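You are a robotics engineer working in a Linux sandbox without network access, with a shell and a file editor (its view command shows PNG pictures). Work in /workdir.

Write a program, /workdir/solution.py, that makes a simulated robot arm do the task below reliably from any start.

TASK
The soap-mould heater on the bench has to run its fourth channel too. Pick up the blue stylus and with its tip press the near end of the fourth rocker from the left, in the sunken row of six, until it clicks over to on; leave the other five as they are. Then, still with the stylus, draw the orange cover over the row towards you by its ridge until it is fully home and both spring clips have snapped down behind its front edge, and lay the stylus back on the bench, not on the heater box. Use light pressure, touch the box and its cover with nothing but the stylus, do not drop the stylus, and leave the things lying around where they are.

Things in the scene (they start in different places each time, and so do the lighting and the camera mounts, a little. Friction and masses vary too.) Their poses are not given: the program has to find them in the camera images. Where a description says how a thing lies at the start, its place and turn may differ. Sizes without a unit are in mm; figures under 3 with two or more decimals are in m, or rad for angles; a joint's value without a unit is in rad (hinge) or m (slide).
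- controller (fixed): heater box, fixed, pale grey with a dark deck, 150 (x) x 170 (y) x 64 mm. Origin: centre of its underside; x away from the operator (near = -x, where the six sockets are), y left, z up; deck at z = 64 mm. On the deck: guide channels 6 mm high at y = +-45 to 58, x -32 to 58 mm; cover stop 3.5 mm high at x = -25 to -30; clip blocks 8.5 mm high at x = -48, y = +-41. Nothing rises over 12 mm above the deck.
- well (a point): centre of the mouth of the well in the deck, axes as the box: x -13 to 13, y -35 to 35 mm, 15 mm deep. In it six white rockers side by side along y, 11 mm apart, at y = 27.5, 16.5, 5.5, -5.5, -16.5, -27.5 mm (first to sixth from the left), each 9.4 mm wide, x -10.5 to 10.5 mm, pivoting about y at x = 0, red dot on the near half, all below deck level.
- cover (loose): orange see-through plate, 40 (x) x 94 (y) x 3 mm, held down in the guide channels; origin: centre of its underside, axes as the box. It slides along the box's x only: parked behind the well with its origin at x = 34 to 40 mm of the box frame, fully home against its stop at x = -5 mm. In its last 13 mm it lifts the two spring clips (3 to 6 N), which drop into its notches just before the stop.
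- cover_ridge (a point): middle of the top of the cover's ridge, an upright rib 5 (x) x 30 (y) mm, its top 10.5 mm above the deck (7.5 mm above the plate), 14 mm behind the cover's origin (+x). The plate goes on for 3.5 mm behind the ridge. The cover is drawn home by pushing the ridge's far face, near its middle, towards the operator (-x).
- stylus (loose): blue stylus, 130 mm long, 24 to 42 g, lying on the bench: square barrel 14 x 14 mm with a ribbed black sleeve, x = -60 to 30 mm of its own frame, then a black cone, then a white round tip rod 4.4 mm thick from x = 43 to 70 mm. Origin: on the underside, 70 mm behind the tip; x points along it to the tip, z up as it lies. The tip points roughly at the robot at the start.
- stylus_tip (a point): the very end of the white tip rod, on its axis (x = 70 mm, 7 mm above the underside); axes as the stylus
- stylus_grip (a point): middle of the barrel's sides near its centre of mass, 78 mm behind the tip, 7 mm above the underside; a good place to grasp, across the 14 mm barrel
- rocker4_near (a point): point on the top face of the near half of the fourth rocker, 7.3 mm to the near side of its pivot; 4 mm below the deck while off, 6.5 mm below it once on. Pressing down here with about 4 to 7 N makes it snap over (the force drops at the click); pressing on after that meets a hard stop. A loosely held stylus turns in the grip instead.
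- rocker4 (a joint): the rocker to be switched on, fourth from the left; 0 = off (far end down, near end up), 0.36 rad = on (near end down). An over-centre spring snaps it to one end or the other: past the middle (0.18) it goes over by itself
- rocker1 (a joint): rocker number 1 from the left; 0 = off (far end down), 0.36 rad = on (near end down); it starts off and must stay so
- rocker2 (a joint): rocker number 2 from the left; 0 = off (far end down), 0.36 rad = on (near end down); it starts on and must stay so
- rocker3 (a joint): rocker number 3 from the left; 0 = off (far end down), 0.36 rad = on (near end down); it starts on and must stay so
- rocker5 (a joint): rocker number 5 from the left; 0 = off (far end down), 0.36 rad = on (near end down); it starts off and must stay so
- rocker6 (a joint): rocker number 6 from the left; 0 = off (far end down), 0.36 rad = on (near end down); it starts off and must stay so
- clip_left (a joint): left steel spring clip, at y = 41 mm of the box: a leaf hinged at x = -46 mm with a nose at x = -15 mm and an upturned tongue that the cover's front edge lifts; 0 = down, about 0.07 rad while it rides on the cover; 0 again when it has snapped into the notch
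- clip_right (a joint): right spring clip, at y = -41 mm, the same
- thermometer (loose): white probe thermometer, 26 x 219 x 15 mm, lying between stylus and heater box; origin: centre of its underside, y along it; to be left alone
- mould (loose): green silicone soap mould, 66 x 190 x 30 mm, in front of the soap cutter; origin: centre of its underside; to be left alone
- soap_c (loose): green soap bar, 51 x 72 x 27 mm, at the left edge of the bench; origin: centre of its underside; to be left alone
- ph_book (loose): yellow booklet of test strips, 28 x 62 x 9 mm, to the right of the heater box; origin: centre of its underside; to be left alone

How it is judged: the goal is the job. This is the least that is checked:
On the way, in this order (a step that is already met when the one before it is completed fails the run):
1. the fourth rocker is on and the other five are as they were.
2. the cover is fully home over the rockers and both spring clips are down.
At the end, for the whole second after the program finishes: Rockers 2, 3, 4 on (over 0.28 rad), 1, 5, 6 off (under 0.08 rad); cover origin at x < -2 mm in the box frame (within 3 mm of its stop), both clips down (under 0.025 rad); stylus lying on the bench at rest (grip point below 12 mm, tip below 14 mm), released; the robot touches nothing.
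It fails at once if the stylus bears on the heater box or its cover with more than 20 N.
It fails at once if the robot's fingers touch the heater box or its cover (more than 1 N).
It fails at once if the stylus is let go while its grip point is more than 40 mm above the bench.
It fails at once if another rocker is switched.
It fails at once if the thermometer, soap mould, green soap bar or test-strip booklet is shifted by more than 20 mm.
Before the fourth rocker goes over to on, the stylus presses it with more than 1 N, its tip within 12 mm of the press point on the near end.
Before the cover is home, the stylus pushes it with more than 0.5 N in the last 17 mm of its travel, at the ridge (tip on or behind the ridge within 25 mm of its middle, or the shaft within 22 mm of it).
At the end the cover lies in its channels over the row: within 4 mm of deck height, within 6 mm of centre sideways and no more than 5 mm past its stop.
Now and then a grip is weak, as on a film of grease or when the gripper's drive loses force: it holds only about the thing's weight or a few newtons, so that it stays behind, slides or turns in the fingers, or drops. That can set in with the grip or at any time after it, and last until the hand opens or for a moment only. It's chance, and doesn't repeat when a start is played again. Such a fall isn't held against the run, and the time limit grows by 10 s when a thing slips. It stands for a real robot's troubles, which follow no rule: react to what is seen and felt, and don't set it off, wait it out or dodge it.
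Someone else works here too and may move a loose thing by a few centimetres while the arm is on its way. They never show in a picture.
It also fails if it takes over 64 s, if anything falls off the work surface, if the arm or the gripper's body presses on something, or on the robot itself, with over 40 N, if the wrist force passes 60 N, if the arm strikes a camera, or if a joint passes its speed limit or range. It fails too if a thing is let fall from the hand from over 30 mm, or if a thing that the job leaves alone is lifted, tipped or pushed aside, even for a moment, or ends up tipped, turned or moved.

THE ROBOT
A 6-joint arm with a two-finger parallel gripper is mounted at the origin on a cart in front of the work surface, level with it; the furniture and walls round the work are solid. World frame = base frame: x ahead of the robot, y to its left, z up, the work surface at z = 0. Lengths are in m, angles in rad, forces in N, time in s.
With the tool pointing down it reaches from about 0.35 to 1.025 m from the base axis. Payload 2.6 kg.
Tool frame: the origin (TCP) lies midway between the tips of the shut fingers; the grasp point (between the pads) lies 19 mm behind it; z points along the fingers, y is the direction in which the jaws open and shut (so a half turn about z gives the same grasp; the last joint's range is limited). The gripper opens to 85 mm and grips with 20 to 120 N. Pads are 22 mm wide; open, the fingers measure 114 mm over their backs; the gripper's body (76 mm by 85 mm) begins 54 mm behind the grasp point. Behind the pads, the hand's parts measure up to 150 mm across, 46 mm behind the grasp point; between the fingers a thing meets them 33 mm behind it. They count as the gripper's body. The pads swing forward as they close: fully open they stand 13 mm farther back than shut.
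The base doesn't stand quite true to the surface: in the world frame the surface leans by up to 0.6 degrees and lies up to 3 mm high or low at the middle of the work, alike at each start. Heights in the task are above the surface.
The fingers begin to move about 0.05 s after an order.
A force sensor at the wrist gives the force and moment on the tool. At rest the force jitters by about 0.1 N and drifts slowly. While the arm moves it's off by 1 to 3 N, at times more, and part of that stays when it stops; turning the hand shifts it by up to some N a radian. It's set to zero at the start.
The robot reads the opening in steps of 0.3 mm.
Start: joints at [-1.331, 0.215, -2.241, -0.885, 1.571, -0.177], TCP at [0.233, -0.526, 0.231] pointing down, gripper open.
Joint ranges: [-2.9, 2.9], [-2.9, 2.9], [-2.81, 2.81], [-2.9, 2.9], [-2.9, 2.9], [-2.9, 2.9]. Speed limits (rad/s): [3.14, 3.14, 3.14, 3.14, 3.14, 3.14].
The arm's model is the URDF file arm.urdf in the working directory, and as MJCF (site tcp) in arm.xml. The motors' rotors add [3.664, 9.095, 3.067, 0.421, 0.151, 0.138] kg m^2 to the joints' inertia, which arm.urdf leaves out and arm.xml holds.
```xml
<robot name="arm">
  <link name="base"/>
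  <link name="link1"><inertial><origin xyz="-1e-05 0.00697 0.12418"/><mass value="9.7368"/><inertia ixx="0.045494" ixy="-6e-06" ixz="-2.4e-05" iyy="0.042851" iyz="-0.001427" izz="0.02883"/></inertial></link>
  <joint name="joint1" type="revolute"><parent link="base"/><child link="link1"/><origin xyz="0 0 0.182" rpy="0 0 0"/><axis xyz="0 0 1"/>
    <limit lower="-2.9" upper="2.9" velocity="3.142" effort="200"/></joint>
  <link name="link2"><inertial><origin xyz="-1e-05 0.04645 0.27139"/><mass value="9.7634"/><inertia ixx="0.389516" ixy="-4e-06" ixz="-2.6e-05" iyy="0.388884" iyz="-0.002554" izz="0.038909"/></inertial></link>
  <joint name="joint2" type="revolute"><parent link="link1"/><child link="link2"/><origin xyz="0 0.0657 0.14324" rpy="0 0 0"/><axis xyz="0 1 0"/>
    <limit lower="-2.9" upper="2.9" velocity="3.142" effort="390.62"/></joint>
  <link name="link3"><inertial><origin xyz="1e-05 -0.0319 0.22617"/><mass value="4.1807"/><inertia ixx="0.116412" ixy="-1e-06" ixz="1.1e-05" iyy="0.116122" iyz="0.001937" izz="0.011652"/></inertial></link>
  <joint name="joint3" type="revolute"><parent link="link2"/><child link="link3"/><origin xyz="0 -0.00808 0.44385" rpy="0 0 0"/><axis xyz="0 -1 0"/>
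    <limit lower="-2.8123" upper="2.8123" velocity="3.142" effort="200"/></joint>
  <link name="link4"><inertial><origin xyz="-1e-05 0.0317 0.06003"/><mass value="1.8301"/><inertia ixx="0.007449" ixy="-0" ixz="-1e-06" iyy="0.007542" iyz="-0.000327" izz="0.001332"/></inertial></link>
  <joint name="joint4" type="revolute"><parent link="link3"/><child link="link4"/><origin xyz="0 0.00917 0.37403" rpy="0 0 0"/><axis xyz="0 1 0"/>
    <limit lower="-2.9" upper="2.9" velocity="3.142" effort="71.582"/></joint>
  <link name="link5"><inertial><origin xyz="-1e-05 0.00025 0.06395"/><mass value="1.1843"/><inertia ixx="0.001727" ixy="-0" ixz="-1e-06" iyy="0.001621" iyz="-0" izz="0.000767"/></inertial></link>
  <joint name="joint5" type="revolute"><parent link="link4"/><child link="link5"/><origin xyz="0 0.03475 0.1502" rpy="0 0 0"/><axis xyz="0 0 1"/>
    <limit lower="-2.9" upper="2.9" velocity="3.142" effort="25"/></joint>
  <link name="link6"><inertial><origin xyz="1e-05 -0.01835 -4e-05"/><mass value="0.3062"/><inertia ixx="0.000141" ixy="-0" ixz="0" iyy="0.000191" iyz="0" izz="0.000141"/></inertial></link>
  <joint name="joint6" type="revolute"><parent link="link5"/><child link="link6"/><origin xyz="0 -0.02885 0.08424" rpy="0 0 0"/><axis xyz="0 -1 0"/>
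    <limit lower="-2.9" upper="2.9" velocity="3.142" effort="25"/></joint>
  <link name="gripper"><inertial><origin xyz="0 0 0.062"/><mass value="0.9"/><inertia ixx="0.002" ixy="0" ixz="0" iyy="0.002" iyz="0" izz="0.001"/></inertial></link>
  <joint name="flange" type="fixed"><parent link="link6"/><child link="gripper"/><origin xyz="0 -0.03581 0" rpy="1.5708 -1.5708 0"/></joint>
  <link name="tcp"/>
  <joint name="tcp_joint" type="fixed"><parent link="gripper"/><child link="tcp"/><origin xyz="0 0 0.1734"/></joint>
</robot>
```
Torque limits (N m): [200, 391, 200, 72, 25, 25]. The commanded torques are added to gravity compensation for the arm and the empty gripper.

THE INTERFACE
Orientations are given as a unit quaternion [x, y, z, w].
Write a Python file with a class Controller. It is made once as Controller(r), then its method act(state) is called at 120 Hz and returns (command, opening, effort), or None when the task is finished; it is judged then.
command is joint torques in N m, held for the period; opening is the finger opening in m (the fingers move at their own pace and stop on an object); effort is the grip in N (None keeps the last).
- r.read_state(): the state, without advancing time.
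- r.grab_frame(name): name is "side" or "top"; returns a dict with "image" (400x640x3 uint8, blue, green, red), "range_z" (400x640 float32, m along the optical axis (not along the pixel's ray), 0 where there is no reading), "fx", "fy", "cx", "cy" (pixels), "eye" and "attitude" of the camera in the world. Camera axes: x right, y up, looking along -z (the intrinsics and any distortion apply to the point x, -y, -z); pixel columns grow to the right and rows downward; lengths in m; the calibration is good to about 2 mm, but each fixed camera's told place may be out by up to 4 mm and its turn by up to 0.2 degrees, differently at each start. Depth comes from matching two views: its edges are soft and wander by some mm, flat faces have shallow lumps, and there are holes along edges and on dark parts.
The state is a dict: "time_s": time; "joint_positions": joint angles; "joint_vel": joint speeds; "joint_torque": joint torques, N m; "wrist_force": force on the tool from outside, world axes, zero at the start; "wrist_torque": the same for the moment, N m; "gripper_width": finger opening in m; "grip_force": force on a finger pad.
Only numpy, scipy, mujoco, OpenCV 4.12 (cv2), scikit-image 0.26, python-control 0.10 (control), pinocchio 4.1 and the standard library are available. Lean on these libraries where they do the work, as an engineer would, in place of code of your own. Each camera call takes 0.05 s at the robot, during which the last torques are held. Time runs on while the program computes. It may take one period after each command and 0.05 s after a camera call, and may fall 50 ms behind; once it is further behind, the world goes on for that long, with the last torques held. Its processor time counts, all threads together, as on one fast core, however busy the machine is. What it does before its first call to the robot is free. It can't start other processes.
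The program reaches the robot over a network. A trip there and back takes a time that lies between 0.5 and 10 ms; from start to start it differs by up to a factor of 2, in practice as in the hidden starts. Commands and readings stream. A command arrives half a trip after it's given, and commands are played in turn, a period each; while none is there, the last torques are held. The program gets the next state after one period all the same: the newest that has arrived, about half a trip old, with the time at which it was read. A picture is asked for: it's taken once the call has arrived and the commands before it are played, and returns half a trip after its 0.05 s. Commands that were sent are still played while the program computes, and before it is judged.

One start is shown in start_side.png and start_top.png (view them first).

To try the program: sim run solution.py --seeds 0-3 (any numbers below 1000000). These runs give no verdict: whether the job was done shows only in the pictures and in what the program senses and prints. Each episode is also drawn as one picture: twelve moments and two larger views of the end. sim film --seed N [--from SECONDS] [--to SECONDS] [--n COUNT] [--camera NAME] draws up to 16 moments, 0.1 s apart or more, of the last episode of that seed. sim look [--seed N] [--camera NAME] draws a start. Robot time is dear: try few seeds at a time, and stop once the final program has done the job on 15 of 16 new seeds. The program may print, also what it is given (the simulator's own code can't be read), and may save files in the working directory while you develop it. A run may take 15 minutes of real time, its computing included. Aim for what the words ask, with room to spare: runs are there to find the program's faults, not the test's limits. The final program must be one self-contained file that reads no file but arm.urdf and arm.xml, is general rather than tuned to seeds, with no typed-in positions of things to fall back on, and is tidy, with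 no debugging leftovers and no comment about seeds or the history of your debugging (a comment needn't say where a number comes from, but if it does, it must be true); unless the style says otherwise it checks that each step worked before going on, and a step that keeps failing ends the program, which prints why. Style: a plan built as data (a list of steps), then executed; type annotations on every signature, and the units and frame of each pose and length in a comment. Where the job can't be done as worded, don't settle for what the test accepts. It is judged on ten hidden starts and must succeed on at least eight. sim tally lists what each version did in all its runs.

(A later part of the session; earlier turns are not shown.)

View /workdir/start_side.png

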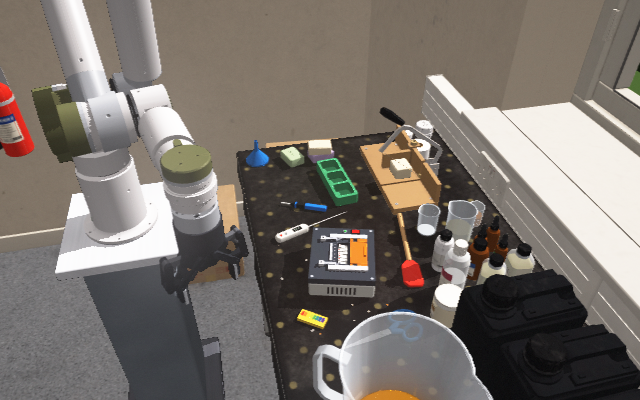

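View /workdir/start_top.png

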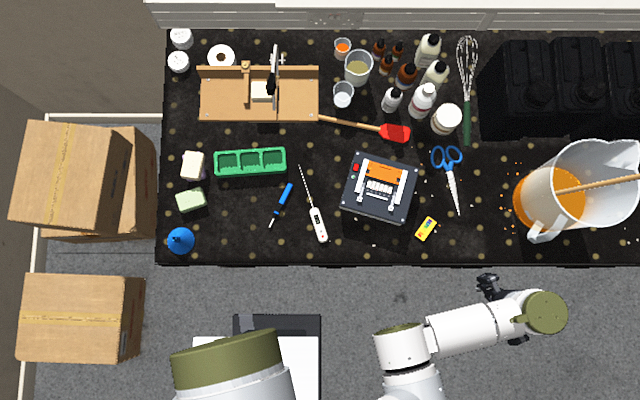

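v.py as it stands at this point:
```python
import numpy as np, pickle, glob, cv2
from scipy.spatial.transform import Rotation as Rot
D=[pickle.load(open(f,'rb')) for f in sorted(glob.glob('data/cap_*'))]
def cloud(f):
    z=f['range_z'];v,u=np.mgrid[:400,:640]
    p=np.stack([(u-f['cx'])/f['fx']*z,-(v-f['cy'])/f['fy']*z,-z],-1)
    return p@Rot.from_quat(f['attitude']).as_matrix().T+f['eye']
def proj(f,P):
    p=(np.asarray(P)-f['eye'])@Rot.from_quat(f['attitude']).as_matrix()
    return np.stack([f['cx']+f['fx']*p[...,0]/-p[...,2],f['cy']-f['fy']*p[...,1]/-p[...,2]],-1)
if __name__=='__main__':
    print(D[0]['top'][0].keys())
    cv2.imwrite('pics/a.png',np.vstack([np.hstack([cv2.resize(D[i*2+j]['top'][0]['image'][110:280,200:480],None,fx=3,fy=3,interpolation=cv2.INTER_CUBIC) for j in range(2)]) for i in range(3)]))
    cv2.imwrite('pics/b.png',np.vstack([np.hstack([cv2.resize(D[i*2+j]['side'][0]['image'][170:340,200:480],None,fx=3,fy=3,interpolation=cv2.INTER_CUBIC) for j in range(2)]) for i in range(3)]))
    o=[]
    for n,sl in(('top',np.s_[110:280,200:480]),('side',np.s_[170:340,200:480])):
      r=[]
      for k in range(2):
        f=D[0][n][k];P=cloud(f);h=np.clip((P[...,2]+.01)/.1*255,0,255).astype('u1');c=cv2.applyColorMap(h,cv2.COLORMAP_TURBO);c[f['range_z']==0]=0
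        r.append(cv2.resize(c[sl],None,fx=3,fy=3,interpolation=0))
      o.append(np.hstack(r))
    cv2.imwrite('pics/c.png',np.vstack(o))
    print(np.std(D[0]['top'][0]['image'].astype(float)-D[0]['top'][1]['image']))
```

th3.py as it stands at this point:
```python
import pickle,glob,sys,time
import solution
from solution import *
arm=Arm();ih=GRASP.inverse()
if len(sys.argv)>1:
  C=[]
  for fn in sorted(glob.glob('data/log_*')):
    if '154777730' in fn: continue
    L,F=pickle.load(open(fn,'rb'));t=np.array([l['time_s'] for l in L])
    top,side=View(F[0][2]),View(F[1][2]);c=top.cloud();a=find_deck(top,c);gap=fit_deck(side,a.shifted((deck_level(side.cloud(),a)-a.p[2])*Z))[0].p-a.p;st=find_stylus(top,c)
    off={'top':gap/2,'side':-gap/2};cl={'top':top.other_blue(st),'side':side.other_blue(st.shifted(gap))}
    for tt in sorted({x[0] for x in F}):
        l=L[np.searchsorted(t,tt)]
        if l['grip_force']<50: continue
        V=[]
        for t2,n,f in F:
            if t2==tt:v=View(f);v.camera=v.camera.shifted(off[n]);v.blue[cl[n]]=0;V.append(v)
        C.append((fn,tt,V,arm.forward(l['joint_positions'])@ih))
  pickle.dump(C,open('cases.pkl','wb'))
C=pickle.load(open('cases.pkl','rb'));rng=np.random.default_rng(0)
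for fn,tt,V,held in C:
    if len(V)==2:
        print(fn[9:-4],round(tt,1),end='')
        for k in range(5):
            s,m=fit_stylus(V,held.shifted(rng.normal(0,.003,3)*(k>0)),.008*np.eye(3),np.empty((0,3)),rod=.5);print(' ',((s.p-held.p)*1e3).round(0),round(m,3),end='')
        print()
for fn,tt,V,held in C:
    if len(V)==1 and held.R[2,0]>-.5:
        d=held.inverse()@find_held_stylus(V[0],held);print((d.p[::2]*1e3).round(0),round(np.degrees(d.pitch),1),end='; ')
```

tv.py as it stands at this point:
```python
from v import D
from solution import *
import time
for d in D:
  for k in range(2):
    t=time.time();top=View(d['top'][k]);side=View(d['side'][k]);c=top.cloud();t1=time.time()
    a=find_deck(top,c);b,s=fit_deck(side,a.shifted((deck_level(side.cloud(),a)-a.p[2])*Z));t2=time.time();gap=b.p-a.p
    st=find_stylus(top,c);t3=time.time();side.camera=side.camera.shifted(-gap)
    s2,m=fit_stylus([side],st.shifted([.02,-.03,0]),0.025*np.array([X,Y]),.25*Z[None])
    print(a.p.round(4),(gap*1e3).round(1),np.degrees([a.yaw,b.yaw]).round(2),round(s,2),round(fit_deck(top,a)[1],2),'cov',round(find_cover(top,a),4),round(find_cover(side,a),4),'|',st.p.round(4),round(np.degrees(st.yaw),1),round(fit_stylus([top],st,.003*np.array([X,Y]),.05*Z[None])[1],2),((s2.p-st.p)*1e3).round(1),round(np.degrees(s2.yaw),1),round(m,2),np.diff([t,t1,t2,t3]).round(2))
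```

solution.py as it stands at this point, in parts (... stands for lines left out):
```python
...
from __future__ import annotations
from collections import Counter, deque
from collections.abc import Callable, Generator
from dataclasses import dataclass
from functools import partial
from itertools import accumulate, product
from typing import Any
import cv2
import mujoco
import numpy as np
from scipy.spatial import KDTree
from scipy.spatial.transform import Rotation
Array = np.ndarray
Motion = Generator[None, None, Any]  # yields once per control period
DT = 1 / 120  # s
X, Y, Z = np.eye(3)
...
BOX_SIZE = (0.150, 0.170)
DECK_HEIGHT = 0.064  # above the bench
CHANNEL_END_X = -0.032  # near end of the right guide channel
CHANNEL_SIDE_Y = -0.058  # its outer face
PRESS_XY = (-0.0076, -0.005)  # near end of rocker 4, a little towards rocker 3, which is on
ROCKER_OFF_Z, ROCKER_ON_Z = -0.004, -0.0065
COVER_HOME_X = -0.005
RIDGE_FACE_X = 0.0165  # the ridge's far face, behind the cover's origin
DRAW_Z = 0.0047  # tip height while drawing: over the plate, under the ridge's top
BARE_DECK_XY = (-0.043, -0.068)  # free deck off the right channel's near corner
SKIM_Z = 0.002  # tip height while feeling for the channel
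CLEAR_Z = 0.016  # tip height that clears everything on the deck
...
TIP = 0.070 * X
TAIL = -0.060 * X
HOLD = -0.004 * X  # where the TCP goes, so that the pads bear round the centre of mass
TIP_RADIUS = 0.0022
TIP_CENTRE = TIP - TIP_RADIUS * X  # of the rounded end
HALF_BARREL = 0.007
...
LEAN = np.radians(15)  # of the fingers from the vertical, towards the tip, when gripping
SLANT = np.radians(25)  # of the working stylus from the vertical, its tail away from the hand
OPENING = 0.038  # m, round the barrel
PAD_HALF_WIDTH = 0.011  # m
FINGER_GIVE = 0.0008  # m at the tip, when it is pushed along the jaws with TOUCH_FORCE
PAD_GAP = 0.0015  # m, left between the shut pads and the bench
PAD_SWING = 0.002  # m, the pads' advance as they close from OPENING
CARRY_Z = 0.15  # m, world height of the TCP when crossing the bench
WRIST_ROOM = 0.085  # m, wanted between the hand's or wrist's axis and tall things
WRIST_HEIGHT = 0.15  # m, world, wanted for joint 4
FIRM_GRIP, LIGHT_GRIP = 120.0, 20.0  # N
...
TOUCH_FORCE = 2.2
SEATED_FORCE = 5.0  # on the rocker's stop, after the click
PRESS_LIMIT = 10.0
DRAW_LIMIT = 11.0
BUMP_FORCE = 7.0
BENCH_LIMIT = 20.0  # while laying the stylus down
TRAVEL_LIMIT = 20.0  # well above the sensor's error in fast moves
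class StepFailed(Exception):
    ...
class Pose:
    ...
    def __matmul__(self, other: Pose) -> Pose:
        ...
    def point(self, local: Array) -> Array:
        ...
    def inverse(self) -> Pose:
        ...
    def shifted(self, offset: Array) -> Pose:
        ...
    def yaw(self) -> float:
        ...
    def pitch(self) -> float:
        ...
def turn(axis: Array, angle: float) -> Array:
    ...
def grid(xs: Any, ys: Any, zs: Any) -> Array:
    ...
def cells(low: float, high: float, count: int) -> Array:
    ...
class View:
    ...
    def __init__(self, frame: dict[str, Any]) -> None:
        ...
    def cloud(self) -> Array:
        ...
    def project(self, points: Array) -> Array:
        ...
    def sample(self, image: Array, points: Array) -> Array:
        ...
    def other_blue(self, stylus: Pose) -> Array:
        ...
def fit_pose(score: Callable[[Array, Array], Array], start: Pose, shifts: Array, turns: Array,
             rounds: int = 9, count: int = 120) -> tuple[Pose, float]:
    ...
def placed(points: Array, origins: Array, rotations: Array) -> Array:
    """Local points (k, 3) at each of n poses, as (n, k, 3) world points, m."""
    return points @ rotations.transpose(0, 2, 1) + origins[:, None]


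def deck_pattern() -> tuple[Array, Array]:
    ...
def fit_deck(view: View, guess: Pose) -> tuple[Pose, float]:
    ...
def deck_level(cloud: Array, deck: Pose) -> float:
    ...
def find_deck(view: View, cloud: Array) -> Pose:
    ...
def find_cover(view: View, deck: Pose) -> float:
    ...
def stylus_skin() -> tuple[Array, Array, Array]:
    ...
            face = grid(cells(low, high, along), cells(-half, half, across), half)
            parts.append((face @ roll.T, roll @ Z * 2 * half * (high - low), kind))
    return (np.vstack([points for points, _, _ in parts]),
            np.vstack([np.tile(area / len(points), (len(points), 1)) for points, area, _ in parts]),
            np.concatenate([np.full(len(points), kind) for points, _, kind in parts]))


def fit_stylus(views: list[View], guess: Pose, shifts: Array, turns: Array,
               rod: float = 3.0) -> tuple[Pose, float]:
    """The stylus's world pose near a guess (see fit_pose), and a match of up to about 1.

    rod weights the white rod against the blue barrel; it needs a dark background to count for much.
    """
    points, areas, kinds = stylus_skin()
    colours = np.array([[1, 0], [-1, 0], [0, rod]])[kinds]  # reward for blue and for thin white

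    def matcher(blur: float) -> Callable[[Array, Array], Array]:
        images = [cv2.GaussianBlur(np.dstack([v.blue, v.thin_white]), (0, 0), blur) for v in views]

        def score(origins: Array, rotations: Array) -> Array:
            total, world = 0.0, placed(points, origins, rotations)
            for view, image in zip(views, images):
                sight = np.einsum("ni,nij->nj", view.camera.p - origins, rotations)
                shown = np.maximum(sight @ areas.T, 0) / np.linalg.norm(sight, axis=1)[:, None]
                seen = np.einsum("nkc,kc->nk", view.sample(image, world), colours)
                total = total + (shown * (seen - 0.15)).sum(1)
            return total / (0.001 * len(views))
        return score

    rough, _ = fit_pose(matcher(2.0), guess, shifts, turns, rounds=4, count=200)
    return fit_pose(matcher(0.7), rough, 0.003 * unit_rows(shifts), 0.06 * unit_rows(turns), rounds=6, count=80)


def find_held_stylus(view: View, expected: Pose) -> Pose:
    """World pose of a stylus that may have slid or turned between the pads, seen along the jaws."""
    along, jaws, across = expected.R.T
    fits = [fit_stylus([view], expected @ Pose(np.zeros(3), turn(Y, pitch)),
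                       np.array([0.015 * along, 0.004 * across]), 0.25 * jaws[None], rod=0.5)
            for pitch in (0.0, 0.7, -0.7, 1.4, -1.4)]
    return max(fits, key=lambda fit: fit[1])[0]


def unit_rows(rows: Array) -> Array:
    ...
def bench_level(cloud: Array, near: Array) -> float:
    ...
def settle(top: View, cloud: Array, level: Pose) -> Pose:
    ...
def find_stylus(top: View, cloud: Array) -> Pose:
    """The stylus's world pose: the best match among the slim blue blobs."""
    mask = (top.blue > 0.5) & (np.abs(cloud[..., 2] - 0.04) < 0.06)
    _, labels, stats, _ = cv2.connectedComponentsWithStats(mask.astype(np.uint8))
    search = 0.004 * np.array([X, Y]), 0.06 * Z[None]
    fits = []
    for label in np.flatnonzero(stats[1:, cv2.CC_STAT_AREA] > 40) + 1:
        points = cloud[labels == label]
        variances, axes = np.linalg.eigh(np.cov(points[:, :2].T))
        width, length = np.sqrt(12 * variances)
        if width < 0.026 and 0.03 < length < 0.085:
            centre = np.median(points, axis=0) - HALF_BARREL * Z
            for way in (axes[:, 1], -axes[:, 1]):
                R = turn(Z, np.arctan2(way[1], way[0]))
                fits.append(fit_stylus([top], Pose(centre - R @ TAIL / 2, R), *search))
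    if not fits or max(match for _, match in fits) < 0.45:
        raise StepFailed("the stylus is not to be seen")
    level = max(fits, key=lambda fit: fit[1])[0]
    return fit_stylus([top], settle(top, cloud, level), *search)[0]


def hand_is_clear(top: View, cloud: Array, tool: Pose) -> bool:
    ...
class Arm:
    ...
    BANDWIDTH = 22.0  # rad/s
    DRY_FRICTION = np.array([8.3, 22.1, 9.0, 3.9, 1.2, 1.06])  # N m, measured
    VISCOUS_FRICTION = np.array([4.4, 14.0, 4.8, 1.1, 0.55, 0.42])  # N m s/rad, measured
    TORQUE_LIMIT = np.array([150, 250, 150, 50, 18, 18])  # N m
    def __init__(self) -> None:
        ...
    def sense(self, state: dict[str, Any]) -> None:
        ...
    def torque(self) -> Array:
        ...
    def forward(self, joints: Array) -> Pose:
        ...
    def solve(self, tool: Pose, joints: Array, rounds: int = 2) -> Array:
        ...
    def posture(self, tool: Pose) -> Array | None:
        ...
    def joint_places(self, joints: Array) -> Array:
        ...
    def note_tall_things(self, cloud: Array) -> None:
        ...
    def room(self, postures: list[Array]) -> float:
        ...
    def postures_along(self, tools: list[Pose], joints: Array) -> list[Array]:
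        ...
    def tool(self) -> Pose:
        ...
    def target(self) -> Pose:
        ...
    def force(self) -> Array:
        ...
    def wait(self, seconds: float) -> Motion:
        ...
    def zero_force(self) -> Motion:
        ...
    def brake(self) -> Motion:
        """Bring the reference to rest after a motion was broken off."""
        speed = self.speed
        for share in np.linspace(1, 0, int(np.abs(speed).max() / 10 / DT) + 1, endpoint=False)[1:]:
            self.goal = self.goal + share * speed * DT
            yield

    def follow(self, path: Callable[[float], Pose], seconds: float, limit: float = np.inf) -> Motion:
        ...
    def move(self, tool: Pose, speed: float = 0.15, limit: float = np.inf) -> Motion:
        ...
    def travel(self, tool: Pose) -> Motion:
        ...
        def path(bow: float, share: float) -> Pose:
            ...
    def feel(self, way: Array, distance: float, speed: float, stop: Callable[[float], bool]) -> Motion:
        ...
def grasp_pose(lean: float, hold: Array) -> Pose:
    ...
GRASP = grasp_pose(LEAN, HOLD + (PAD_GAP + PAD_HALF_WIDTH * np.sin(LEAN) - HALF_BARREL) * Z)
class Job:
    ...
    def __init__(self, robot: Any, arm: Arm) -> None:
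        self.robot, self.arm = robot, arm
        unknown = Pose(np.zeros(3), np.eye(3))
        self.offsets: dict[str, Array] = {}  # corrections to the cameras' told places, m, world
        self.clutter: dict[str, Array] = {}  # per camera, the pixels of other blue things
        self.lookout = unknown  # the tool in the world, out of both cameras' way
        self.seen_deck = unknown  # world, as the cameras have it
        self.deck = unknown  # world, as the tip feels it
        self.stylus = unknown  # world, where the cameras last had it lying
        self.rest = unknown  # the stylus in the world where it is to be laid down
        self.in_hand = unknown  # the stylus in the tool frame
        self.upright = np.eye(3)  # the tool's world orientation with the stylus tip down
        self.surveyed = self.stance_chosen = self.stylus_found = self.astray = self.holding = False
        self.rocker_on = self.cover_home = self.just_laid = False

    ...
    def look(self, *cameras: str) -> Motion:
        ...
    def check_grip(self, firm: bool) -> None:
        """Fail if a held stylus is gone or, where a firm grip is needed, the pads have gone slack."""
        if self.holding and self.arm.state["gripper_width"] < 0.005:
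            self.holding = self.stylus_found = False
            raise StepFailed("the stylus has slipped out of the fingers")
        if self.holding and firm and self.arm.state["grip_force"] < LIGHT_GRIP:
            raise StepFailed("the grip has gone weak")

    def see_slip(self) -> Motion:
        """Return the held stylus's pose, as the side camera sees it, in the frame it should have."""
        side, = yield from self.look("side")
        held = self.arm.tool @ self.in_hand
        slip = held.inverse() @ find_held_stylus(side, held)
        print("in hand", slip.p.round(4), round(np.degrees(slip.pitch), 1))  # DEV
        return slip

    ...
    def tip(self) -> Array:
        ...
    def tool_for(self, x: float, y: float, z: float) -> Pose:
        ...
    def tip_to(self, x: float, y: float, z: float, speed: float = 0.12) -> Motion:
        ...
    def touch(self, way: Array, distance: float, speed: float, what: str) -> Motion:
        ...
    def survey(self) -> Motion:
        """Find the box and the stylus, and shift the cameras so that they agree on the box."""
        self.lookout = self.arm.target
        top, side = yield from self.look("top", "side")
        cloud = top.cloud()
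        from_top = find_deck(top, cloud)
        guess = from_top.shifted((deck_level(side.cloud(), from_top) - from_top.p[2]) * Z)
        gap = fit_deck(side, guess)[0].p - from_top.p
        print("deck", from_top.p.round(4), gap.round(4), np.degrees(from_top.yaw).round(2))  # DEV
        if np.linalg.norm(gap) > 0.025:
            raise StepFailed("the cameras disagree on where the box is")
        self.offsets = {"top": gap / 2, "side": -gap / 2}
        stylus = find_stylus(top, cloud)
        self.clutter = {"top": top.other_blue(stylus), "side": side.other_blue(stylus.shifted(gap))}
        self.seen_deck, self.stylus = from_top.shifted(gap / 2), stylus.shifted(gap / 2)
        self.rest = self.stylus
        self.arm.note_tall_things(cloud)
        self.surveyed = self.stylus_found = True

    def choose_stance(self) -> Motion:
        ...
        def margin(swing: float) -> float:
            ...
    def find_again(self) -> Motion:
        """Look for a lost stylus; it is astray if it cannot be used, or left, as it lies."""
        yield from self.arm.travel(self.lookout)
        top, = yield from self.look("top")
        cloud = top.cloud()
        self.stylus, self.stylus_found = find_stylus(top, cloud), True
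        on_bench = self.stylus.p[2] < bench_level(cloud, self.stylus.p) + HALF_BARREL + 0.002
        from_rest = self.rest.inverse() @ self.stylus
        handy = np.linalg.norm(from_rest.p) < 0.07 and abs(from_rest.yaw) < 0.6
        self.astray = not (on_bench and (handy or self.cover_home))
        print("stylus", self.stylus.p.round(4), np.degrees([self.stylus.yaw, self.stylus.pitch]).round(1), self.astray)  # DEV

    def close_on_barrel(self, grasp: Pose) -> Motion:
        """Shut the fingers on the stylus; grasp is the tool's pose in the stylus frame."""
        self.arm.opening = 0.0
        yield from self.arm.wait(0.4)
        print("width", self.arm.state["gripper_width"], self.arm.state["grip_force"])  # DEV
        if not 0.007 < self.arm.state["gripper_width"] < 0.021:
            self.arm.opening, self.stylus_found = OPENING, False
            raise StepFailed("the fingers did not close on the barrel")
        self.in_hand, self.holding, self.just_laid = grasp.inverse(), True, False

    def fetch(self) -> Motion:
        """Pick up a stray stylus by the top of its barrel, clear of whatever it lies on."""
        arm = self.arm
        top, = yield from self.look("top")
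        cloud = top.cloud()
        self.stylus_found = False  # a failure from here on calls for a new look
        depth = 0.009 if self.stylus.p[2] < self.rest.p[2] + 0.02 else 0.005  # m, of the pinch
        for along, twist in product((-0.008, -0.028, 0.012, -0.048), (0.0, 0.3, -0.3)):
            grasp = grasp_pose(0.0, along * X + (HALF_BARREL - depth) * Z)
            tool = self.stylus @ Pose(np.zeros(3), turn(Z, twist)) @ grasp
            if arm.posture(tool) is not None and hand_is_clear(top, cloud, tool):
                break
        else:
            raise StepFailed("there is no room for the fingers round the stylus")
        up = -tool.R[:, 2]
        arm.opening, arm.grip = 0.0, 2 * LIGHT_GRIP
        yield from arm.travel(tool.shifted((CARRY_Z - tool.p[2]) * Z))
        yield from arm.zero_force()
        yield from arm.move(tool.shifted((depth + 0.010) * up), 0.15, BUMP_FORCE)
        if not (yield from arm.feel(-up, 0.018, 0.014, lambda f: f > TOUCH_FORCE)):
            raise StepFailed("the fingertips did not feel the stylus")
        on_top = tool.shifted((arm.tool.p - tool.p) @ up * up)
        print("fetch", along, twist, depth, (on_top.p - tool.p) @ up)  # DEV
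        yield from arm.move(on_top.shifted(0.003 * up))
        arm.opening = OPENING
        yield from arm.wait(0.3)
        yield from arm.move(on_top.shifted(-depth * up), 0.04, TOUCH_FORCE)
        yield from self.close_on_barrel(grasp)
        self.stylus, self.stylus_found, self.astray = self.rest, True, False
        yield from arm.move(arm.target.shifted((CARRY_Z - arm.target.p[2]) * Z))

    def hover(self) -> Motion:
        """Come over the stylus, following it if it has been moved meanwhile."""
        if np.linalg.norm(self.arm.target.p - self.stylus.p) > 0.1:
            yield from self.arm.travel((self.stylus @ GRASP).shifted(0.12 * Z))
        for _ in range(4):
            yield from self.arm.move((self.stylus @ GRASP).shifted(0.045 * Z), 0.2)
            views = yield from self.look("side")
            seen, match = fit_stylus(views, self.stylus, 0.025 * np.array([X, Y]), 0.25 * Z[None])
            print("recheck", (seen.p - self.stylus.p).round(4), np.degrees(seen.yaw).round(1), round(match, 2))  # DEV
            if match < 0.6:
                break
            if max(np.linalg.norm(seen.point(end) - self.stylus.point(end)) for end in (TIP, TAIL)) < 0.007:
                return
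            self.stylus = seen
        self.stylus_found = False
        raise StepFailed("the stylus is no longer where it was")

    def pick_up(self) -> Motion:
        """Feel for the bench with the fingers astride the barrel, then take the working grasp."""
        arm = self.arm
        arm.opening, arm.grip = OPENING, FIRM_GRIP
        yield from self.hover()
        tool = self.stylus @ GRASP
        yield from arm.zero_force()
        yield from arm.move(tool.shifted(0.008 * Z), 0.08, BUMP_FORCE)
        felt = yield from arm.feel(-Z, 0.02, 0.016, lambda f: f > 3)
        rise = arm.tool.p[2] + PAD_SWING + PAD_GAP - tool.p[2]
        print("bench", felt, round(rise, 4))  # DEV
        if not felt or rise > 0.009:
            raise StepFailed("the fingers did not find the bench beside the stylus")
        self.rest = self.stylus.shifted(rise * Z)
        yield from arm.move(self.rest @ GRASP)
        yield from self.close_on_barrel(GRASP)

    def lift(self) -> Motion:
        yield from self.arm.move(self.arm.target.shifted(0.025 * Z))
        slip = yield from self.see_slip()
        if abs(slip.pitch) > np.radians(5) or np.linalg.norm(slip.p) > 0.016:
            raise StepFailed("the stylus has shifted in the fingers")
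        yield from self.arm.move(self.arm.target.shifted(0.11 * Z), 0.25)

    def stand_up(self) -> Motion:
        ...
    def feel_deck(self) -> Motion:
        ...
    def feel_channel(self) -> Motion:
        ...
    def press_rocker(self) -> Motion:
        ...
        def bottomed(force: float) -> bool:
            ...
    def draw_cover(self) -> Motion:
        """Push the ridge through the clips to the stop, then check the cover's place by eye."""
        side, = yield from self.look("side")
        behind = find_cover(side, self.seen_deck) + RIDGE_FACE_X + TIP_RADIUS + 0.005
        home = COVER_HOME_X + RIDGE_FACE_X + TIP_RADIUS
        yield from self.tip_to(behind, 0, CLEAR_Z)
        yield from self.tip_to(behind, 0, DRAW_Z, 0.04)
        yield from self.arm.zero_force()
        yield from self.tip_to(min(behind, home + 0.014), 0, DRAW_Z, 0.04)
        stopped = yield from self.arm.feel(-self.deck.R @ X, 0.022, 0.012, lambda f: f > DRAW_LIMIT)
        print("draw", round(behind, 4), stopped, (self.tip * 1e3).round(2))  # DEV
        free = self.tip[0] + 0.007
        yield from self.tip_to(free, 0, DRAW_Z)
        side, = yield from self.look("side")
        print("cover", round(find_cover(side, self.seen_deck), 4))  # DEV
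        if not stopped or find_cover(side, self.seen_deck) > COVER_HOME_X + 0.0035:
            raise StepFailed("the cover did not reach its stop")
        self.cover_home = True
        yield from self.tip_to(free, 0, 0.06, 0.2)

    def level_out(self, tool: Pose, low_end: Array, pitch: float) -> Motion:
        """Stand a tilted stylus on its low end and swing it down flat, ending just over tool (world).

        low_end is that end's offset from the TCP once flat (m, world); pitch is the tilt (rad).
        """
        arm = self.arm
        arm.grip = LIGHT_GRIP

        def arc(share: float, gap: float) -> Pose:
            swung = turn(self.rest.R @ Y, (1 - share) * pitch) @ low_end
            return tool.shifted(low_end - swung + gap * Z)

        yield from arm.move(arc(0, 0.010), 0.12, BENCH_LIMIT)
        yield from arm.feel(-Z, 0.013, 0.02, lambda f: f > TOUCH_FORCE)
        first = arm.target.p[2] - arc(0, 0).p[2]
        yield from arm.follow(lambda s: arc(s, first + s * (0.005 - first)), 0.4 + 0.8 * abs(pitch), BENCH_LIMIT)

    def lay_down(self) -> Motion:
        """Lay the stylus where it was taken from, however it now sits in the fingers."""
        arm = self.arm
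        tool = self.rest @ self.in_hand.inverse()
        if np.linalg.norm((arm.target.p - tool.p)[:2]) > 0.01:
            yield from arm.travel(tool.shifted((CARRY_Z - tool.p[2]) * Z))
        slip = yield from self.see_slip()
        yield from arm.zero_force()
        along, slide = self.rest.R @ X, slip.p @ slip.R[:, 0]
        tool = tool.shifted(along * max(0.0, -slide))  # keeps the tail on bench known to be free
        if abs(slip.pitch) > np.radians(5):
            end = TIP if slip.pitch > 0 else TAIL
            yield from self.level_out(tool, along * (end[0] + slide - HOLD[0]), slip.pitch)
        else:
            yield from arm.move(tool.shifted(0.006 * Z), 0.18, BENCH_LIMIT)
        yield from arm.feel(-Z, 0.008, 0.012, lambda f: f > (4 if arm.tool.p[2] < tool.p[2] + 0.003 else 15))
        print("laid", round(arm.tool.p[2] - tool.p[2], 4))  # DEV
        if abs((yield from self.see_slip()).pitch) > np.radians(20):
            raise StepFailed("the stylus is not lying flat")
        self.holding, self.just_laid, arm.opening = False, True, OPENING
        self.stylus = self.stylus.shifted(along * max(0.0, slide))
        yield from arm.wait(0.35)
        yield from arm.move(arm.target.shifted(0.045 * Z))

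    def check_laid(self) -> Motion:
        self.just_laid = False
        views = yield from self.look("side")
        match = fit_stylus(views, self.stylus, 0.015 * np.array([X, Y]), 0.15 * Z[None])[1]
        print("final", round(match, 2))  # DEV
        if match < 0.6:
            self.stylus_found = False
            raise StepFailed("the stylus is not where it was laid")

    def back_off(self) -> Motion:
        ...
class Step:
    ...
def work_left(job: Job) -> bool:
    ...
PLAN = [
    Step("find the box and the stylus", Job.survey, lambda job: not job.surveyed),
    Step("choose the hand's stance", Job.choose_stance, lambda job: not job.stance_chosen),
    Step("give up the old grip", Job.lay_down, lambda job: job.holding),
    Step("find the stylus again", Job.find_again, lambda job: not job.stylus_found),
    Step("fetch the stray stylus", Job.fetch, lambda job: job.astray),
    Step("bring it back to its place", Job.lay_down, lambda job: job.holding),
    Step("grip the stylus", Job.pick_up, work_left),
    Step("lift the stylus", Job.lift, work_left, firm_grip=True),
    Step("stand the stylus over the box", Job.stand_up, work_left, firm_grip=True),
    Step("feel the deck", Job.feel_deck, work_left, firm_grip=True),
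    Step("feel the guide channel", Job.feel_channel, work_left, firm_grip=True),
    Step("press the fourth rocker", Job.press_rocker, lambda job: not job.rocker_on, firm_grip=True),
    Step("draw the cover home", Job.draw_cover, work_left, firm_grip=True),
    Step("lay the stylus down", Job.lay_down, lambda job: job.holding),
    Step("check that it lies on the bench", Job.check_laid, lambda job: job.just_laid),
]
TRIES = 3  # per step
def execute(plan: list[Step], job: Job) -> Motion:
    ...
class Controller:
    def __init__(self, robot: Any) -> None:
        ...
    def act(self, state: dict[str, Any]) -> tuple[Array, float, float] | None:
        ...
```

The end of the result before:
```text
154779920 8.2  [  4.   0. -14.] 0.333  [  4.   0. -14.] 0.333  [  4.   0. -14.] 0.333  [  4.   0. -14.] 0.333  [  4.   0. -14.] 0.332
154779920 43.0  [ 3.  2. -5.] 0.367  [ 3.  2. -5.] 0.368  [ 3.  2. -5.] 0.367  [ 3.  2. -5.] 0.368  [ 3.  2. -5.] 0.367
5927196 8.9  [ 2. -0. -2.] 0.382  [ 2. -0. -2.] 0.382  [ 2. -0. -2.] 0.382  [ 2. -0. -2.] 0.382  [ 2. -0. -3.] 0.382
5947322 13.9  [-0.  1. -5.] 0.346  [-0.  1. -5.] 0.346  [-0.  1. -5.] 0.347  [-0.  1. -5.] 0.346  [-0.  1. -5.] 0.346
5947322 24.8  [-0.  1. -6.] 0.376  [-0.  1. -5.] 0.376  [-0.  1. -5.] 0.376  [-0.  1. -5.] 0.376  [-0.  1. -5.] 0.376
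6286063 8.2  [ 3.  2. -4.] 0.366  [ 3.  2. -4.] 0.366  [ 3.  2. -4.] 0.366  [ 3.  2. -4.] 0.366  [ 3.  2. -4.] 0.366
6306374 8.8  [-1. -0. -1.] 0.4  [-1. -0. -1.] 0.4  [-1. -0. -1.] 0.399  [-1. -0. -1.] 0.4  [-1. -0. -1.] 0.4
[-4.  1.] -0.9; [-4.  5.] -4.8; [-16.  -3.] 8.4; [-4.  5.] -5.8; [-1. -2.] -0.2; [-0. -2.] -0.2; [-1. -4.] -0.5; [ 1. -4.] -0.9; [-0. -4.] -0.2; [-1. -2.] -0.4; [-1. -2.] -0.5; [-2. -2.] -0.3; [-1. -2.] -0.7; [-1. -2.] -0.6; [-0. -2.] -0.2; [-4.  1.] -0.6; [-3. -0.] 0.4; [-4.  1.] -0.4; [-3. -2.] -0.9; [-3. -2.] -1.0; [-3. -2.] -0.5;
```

```bash
cd /workdir; python - <<'E'
import pickle,cv2,numpy as np
from v import proj
o=[]
for fn in ('6286063','154779920'):
    L,F=pickle.load(open(f'data/log_{fn}.pkl','rb'));r=[]
    for t,n,f in F:
        if 8<t<8.5:
            u,v=proj(f,np.array([.49,-.39,.18]));r.append(cv2.resize(cv2.getRectSubPix(f['image'],(70,70),(round(u)+.5,round(v)+.5)),None,fx=8,fy=8,interpolation=cv2.INTER_CUBIC))
    o.append(np.hstack(r))
cv2.imwrite('pics/b.png',np.vstack(o))
E
```

View /workdir/pics/b.png

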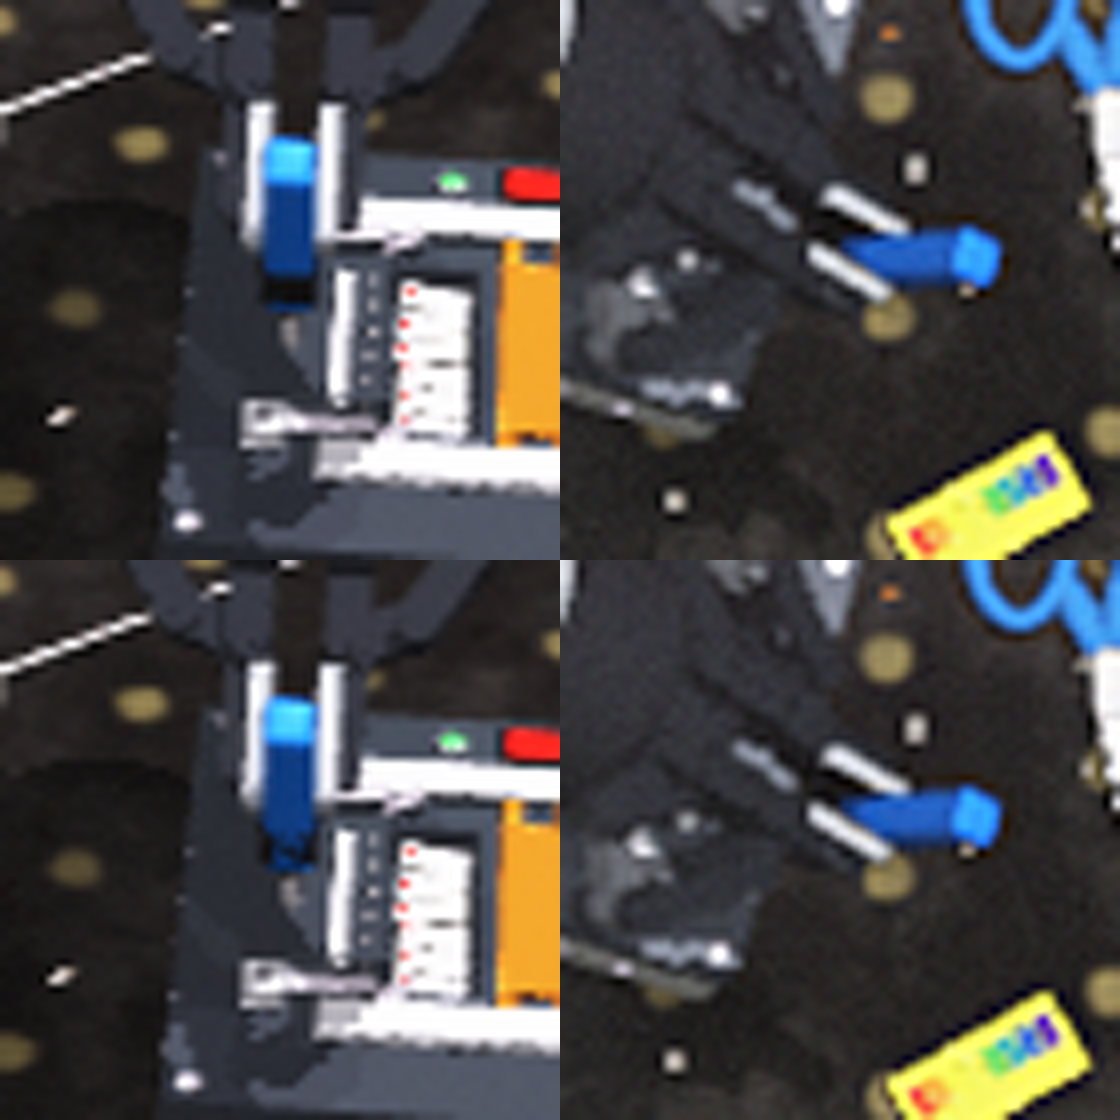

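```bash
cd /workdir; cat > ed.py <<'E'
s=open('solution.py').read()
def rep(a,b):
    global s
    assert s.count(a)==1,(s.count(a),a)
    s=s.replace(a,b)
def between(a,b,new):
    global s
    i=s.index(a);j=s.index(b,i);s=s[:i]+new+s[j:]
rep("[-1, 0], [0, rod]]","[-0.2, 0], [0, rod]]")
between("                sight = np.einsum","            return total /",'''                sight = unit_rows(np.einsum("ni,nij->nj", view.camera.p - origins, rotations))  # stylus frame
                shown = np.maximum(sight @ areas.T, 0)
                seen = np.einsum("nkc,kc->nk", view.sample(image, world), colours)
                spill = view.sample(image, placed(past_tail(sight), origins, rotations))[..., 0].mean(1)
                total = total + (shown * (seen - 0.15)).sum(1) - 2e-4 * spill
''')
rep('''def fit_stylus(''','''def past_tail(sight: Array) -> Array:
    """Points (n, 3, 3; m) that appear just past the tail from n unit directions; all in the stylus frame."""
    outward = unit_rows(sight[:, :1] * sight - X)
    reach = HALF_BARREL * np.abs(sight[:, :1]) + [0.0015, 0.004, 0.0065]
    return TAIL + reach[..., None] * outward[:, None]


def fit_stylus(''')
rep("Local points (k, 3) at each","Local points (k, 3) or (n, k, 3) at each")
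rep("0.25 * jaws[None], rod=0.5)","0.25 * jaws[None], rod=1.0)")
rep("0.03 < length < 0.085","0.03 < length < 0.1")
rep("np.radians(5) or np.linalg.norm(slip.p) > 0.016","np.radians(7) or np.linalg.norm(slip.p) > 0.016")
rep("np.abs(speed).max() / 10 / DT","np.abs(speed).max() / 6 / DT")
rep('''            self.holding = self.stylus_found = False
''','''            self.holding = False
            self.stylus_found = np.linalg.norm(self.arm.tool.p - self.rest.p) < 0.04  # it stayed behind
''')
between("        from_rest = self.rest.inverse()","        print(\"stylus\"",'''        tool = self.stylus @ GRASP
        handy = (abs(self.stylus.yaw) > np.radians(135) and self.arm.posture(tool) is not None
                 and hand_is_clear(top, cloud, tool) and find_lying_stylus(side, self.stylus, 0.004) is not None)
        self.astray = not (on_bench and (handy or self.cover_home))
''')
rep('''        top, = yield from self.look("top")
        cloud = top.cloud()
        self.stylus, self''','''        top, side = yield from self.look("top", "side")
        cloud = top.cloud()
        self.stylus, self''')
rep('''def find_held_stylus(''','''def find_lying_stylus(view: View, near: Pose, spread: float) -> Pose | None:
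    """World pose of the stylus on the bench, within about twice spread (m) of a pose; None if not there."""
    seen, match = fit_stylus([view], near, spread * np.array([X, Y]), 10 * spread * Z[None])
    print("lying", (seen.p - near.p).round(4), np.degrees(seen.yaw).round(1), round(match, 2))  # DEV
    return seen if match > 0.6 else None


def find_held_stylus(''')
between('''            views = yield from self.look("side")
            seen, match = fit_stylus(views, self.stylus, 0.025''',"                break\n            if max(np.linalg",'''            side, = yield from self.look("side")
            seen = find_lying_stylus(side, self.stylus, 0.025)
            if seen is None:
''')
between('''        views = yield from self.look("side")
        match = fit''','''            self.stylus_found = False
            raise StepFailed("the stylus is not where''','''        side, = yield from self.look("side")
        if find_lying_stylus(side, self.stylus, 0.015) is None:
''')
rep('''        tool = self.stylus @ GRASP
        yield from arm.zero_force()
''','''        tool = self.stylus @ GRASP
        self.stylus_found = False  # a failure from here on calls for a new look
        yield from arm.zero_force()
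''')
rep("self.arm.opening, self.stylus_found = OPENING, False","self.arm.opening = OPENING")
rep("self.in_hand, self.holding, self.just_laid = grasp.inverse(), True, False","self.in_hand, self.holding, self.stylus_found = grasp.inverse(), True, True")
rep("self.stylus, self.stylus_found, self.astray = self.rest, True, False","self.stylus, self.astray = self.rest, False")
rep('''        arm = self.arm
        arm.grip = LIGHT_GRIP

''','''        arm = self.arm

''')
rep('''        yield from arm.feel(-Z, 0.013, 0.02, lambda f: f > TOUCH_FORCE)
''','''        if (yield from arm.feel(-Z, 0.015, 0.02, lambda f: f > 5)):  # the grip is firm: ease it, but keep hold
            arm.opening = arm.state["gripper_width"] + (arm.state["grip_force"] - LIGHT_GRIP) / PAD_STIFFNESS
            yield from arm.wait(0.2)
''')
rep("lambda f: f > (4 if arm.tool.p[2] < tool.p[2] + 0.003 else 15))","lambda f: f > 4)")
rep("if abs(slip.pitch) > np.radians(5):\n            end","if abs(slip.pitch) > np.radians(12):\n            end")
rep('''            yield from arm.move(tool.shifted(0.006 * Z), 0.18, BENCH_LIMIT)
        yield from arm.feel(-Z, 0.008, 0.012,''','''            droop = np.linalg.norm(TIP + slide * X - HOLD) * abs(np.sin(slip.pitch))
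            yield from arm.move(tool.shifted((0.005 + droop) * Z), 0.18, BENCH_LIMIT)
        yield from arm.feel(-Z, arm.target.p[2] - tool.p[2] + 0.001, 0.012,''')
rep("PAD_GAP =","PAD_STIFFNESS = 30e3  # N of grip per m of opening, measured\nPAD_GAP =")
rep("arm.move(tool.shifted((depth + 0.010) * up), 0.15, BUMP_FORCE)","arm.move(tool.shifted((depth + 0.010) * up), 0.18, BUMP_FORCE)")
open('solution.py','w').write(s)
E
python ed.py; python th3.py; echo; python tv.py | cut -d'|' -f2
```

```text
154779920 8.2  [ 3.  1. -2.] 0.372  [ 3.  1. -2.] 0.372  [ 3.  1. -2.] 0.371  [ 3.  1. -2.] 0.372  [ 3.  1. -2.] 0.372
154779920 43.0  [ 3.  2. -2.] 0.378  [ 3.  1. -2.] 0.378  [ 3.  1. -2.] 0.378  [ 3.  1. -2.] 0.378  [ 3.  1. -2.] 0.378
5927196 8.9  [ 2. -2. -1.] 0.397  [ 1. -1. -1.] 0.397  [ 1. -2. -1.] 0.397  [ 1. -1. -1.] 0.397  [ 1. -2. -1.] 0.396
5947322 13.9  [-1. -1. -2.] 0.383  [-1. -1. -2.] 0.383  [-1. -1. -2.] 0.383  [-1. -1. -2.] 0.384  [-1. -1. -2.] 0.383
5947322 24.8  [-1.  0. -4.] 0.382  [-1.  0. -3.] 0.382  [-1. -0. -4.] 0.382  [-1.  0. -3.] 0.382  [-0. -0. -4.] 0.382
6286063 8.2  [ 3.  1. -2.] 0.378  [ 3.  1. -2.] 0.377  [ 3.  1. -2.] 0.377  [ 3.  1. -2.] 0.378  [ 3.  1. -2.] 0.378
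6306374 8.8  [-2. -1.  1.] 0.412  [-2. -1.  1.] 0.413  [-2. -1.  1.] 0.412  [-2. -1.  1.] 0.412  [-2. -1.  1.] 0.412
[-3.  1.] -0.8; [-3.  1.] -0.7; [-16.  -4.] 8.4; [-3.  1.] -0.8; [-1. -2.] -0.3; [-0. -2.] -0.1; [-2. -4.] -0.4; [-1. -4.] -0.9; [-0. -4.] -0.3; [-2. -2.] -0.6; [-1. -2.] -0.4; [-2. -2.] -0.4; [-1. -2.] -0.6; [ 1. -2.] -0.7; [-1. -2.] -0.2; [-4.  1.] -0.9; [-3.  0.] -0.3; [-4.  1.] -0.6; [-3. -2.] -0.9; [-2. -2.] -1.1; [-3. -2.] -0.8; 
 [0.5173 0.0915 0.0095] -179.9 1.05 [-2.4 -3.8  0. ] 179.3 1.1 [0.02 0.04 0.06]
 [0.5176 0.0914 0.0095] -179.9 1.05 [-2.5 -3.2  0. ] 179.3 1.1 [0.01 0.04 0.06]
 [0.434  0.1196 0.0136] -158.1 0.97 [-1.3  0.5  0. ] -159.2 1.01 [0.01 0.04 0.06]
 [0.434  0.1196 0.0137] -158.2 0.97 [-1.2  0.6  0. ] -159.4 1.01 [0.01 0.04 0.06]
 [0.4844 0.072  0.0135] 172.5 1.02 [ 0.1 -0.1  0. ] 171.6 1.12 [0.01 0.04 0.06]
 [0.4845 0.072  0.0138] 172.4 1.02 [-0.2 -0.9  0. ] 171.7 1.12 [0.01 0.04 0.07]
 [0.449  0.1283 0.0079] -165.2 1.03 [ 0.7 -2.4  0. ] -167.2 1.02 [0.01 0.04 0.07]
 [0.449  0.1284 0.0076] -165.3 1.03 [ 0.9 -2.9  0. ] -167.1 1.03 [0.01 0.04 0.07]
 [0.4856 0.0878 0.0063] -150.6 1.0 [-2.6 -1.   0. ] -150.7 0.89 [0.01 0.05 0.07]
 [0.4857 0.0877 0.0067] -150.6 1.0 [-2.8  0.   0. ] -151.0 0.89 [0.01 0.04 0.07]
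 [0.4314 0.1165 0.0032] -173.6 1.03 [-1.9 -1.6  0. ] -174.9 1.02 [0.01 0.04 0.07]
 [0.4314 0.1165 0.0029] -173.6 1.03 [-1.8 -1.4  0. ] -174.8 1.02 [0.01 0.04 0.07]
```

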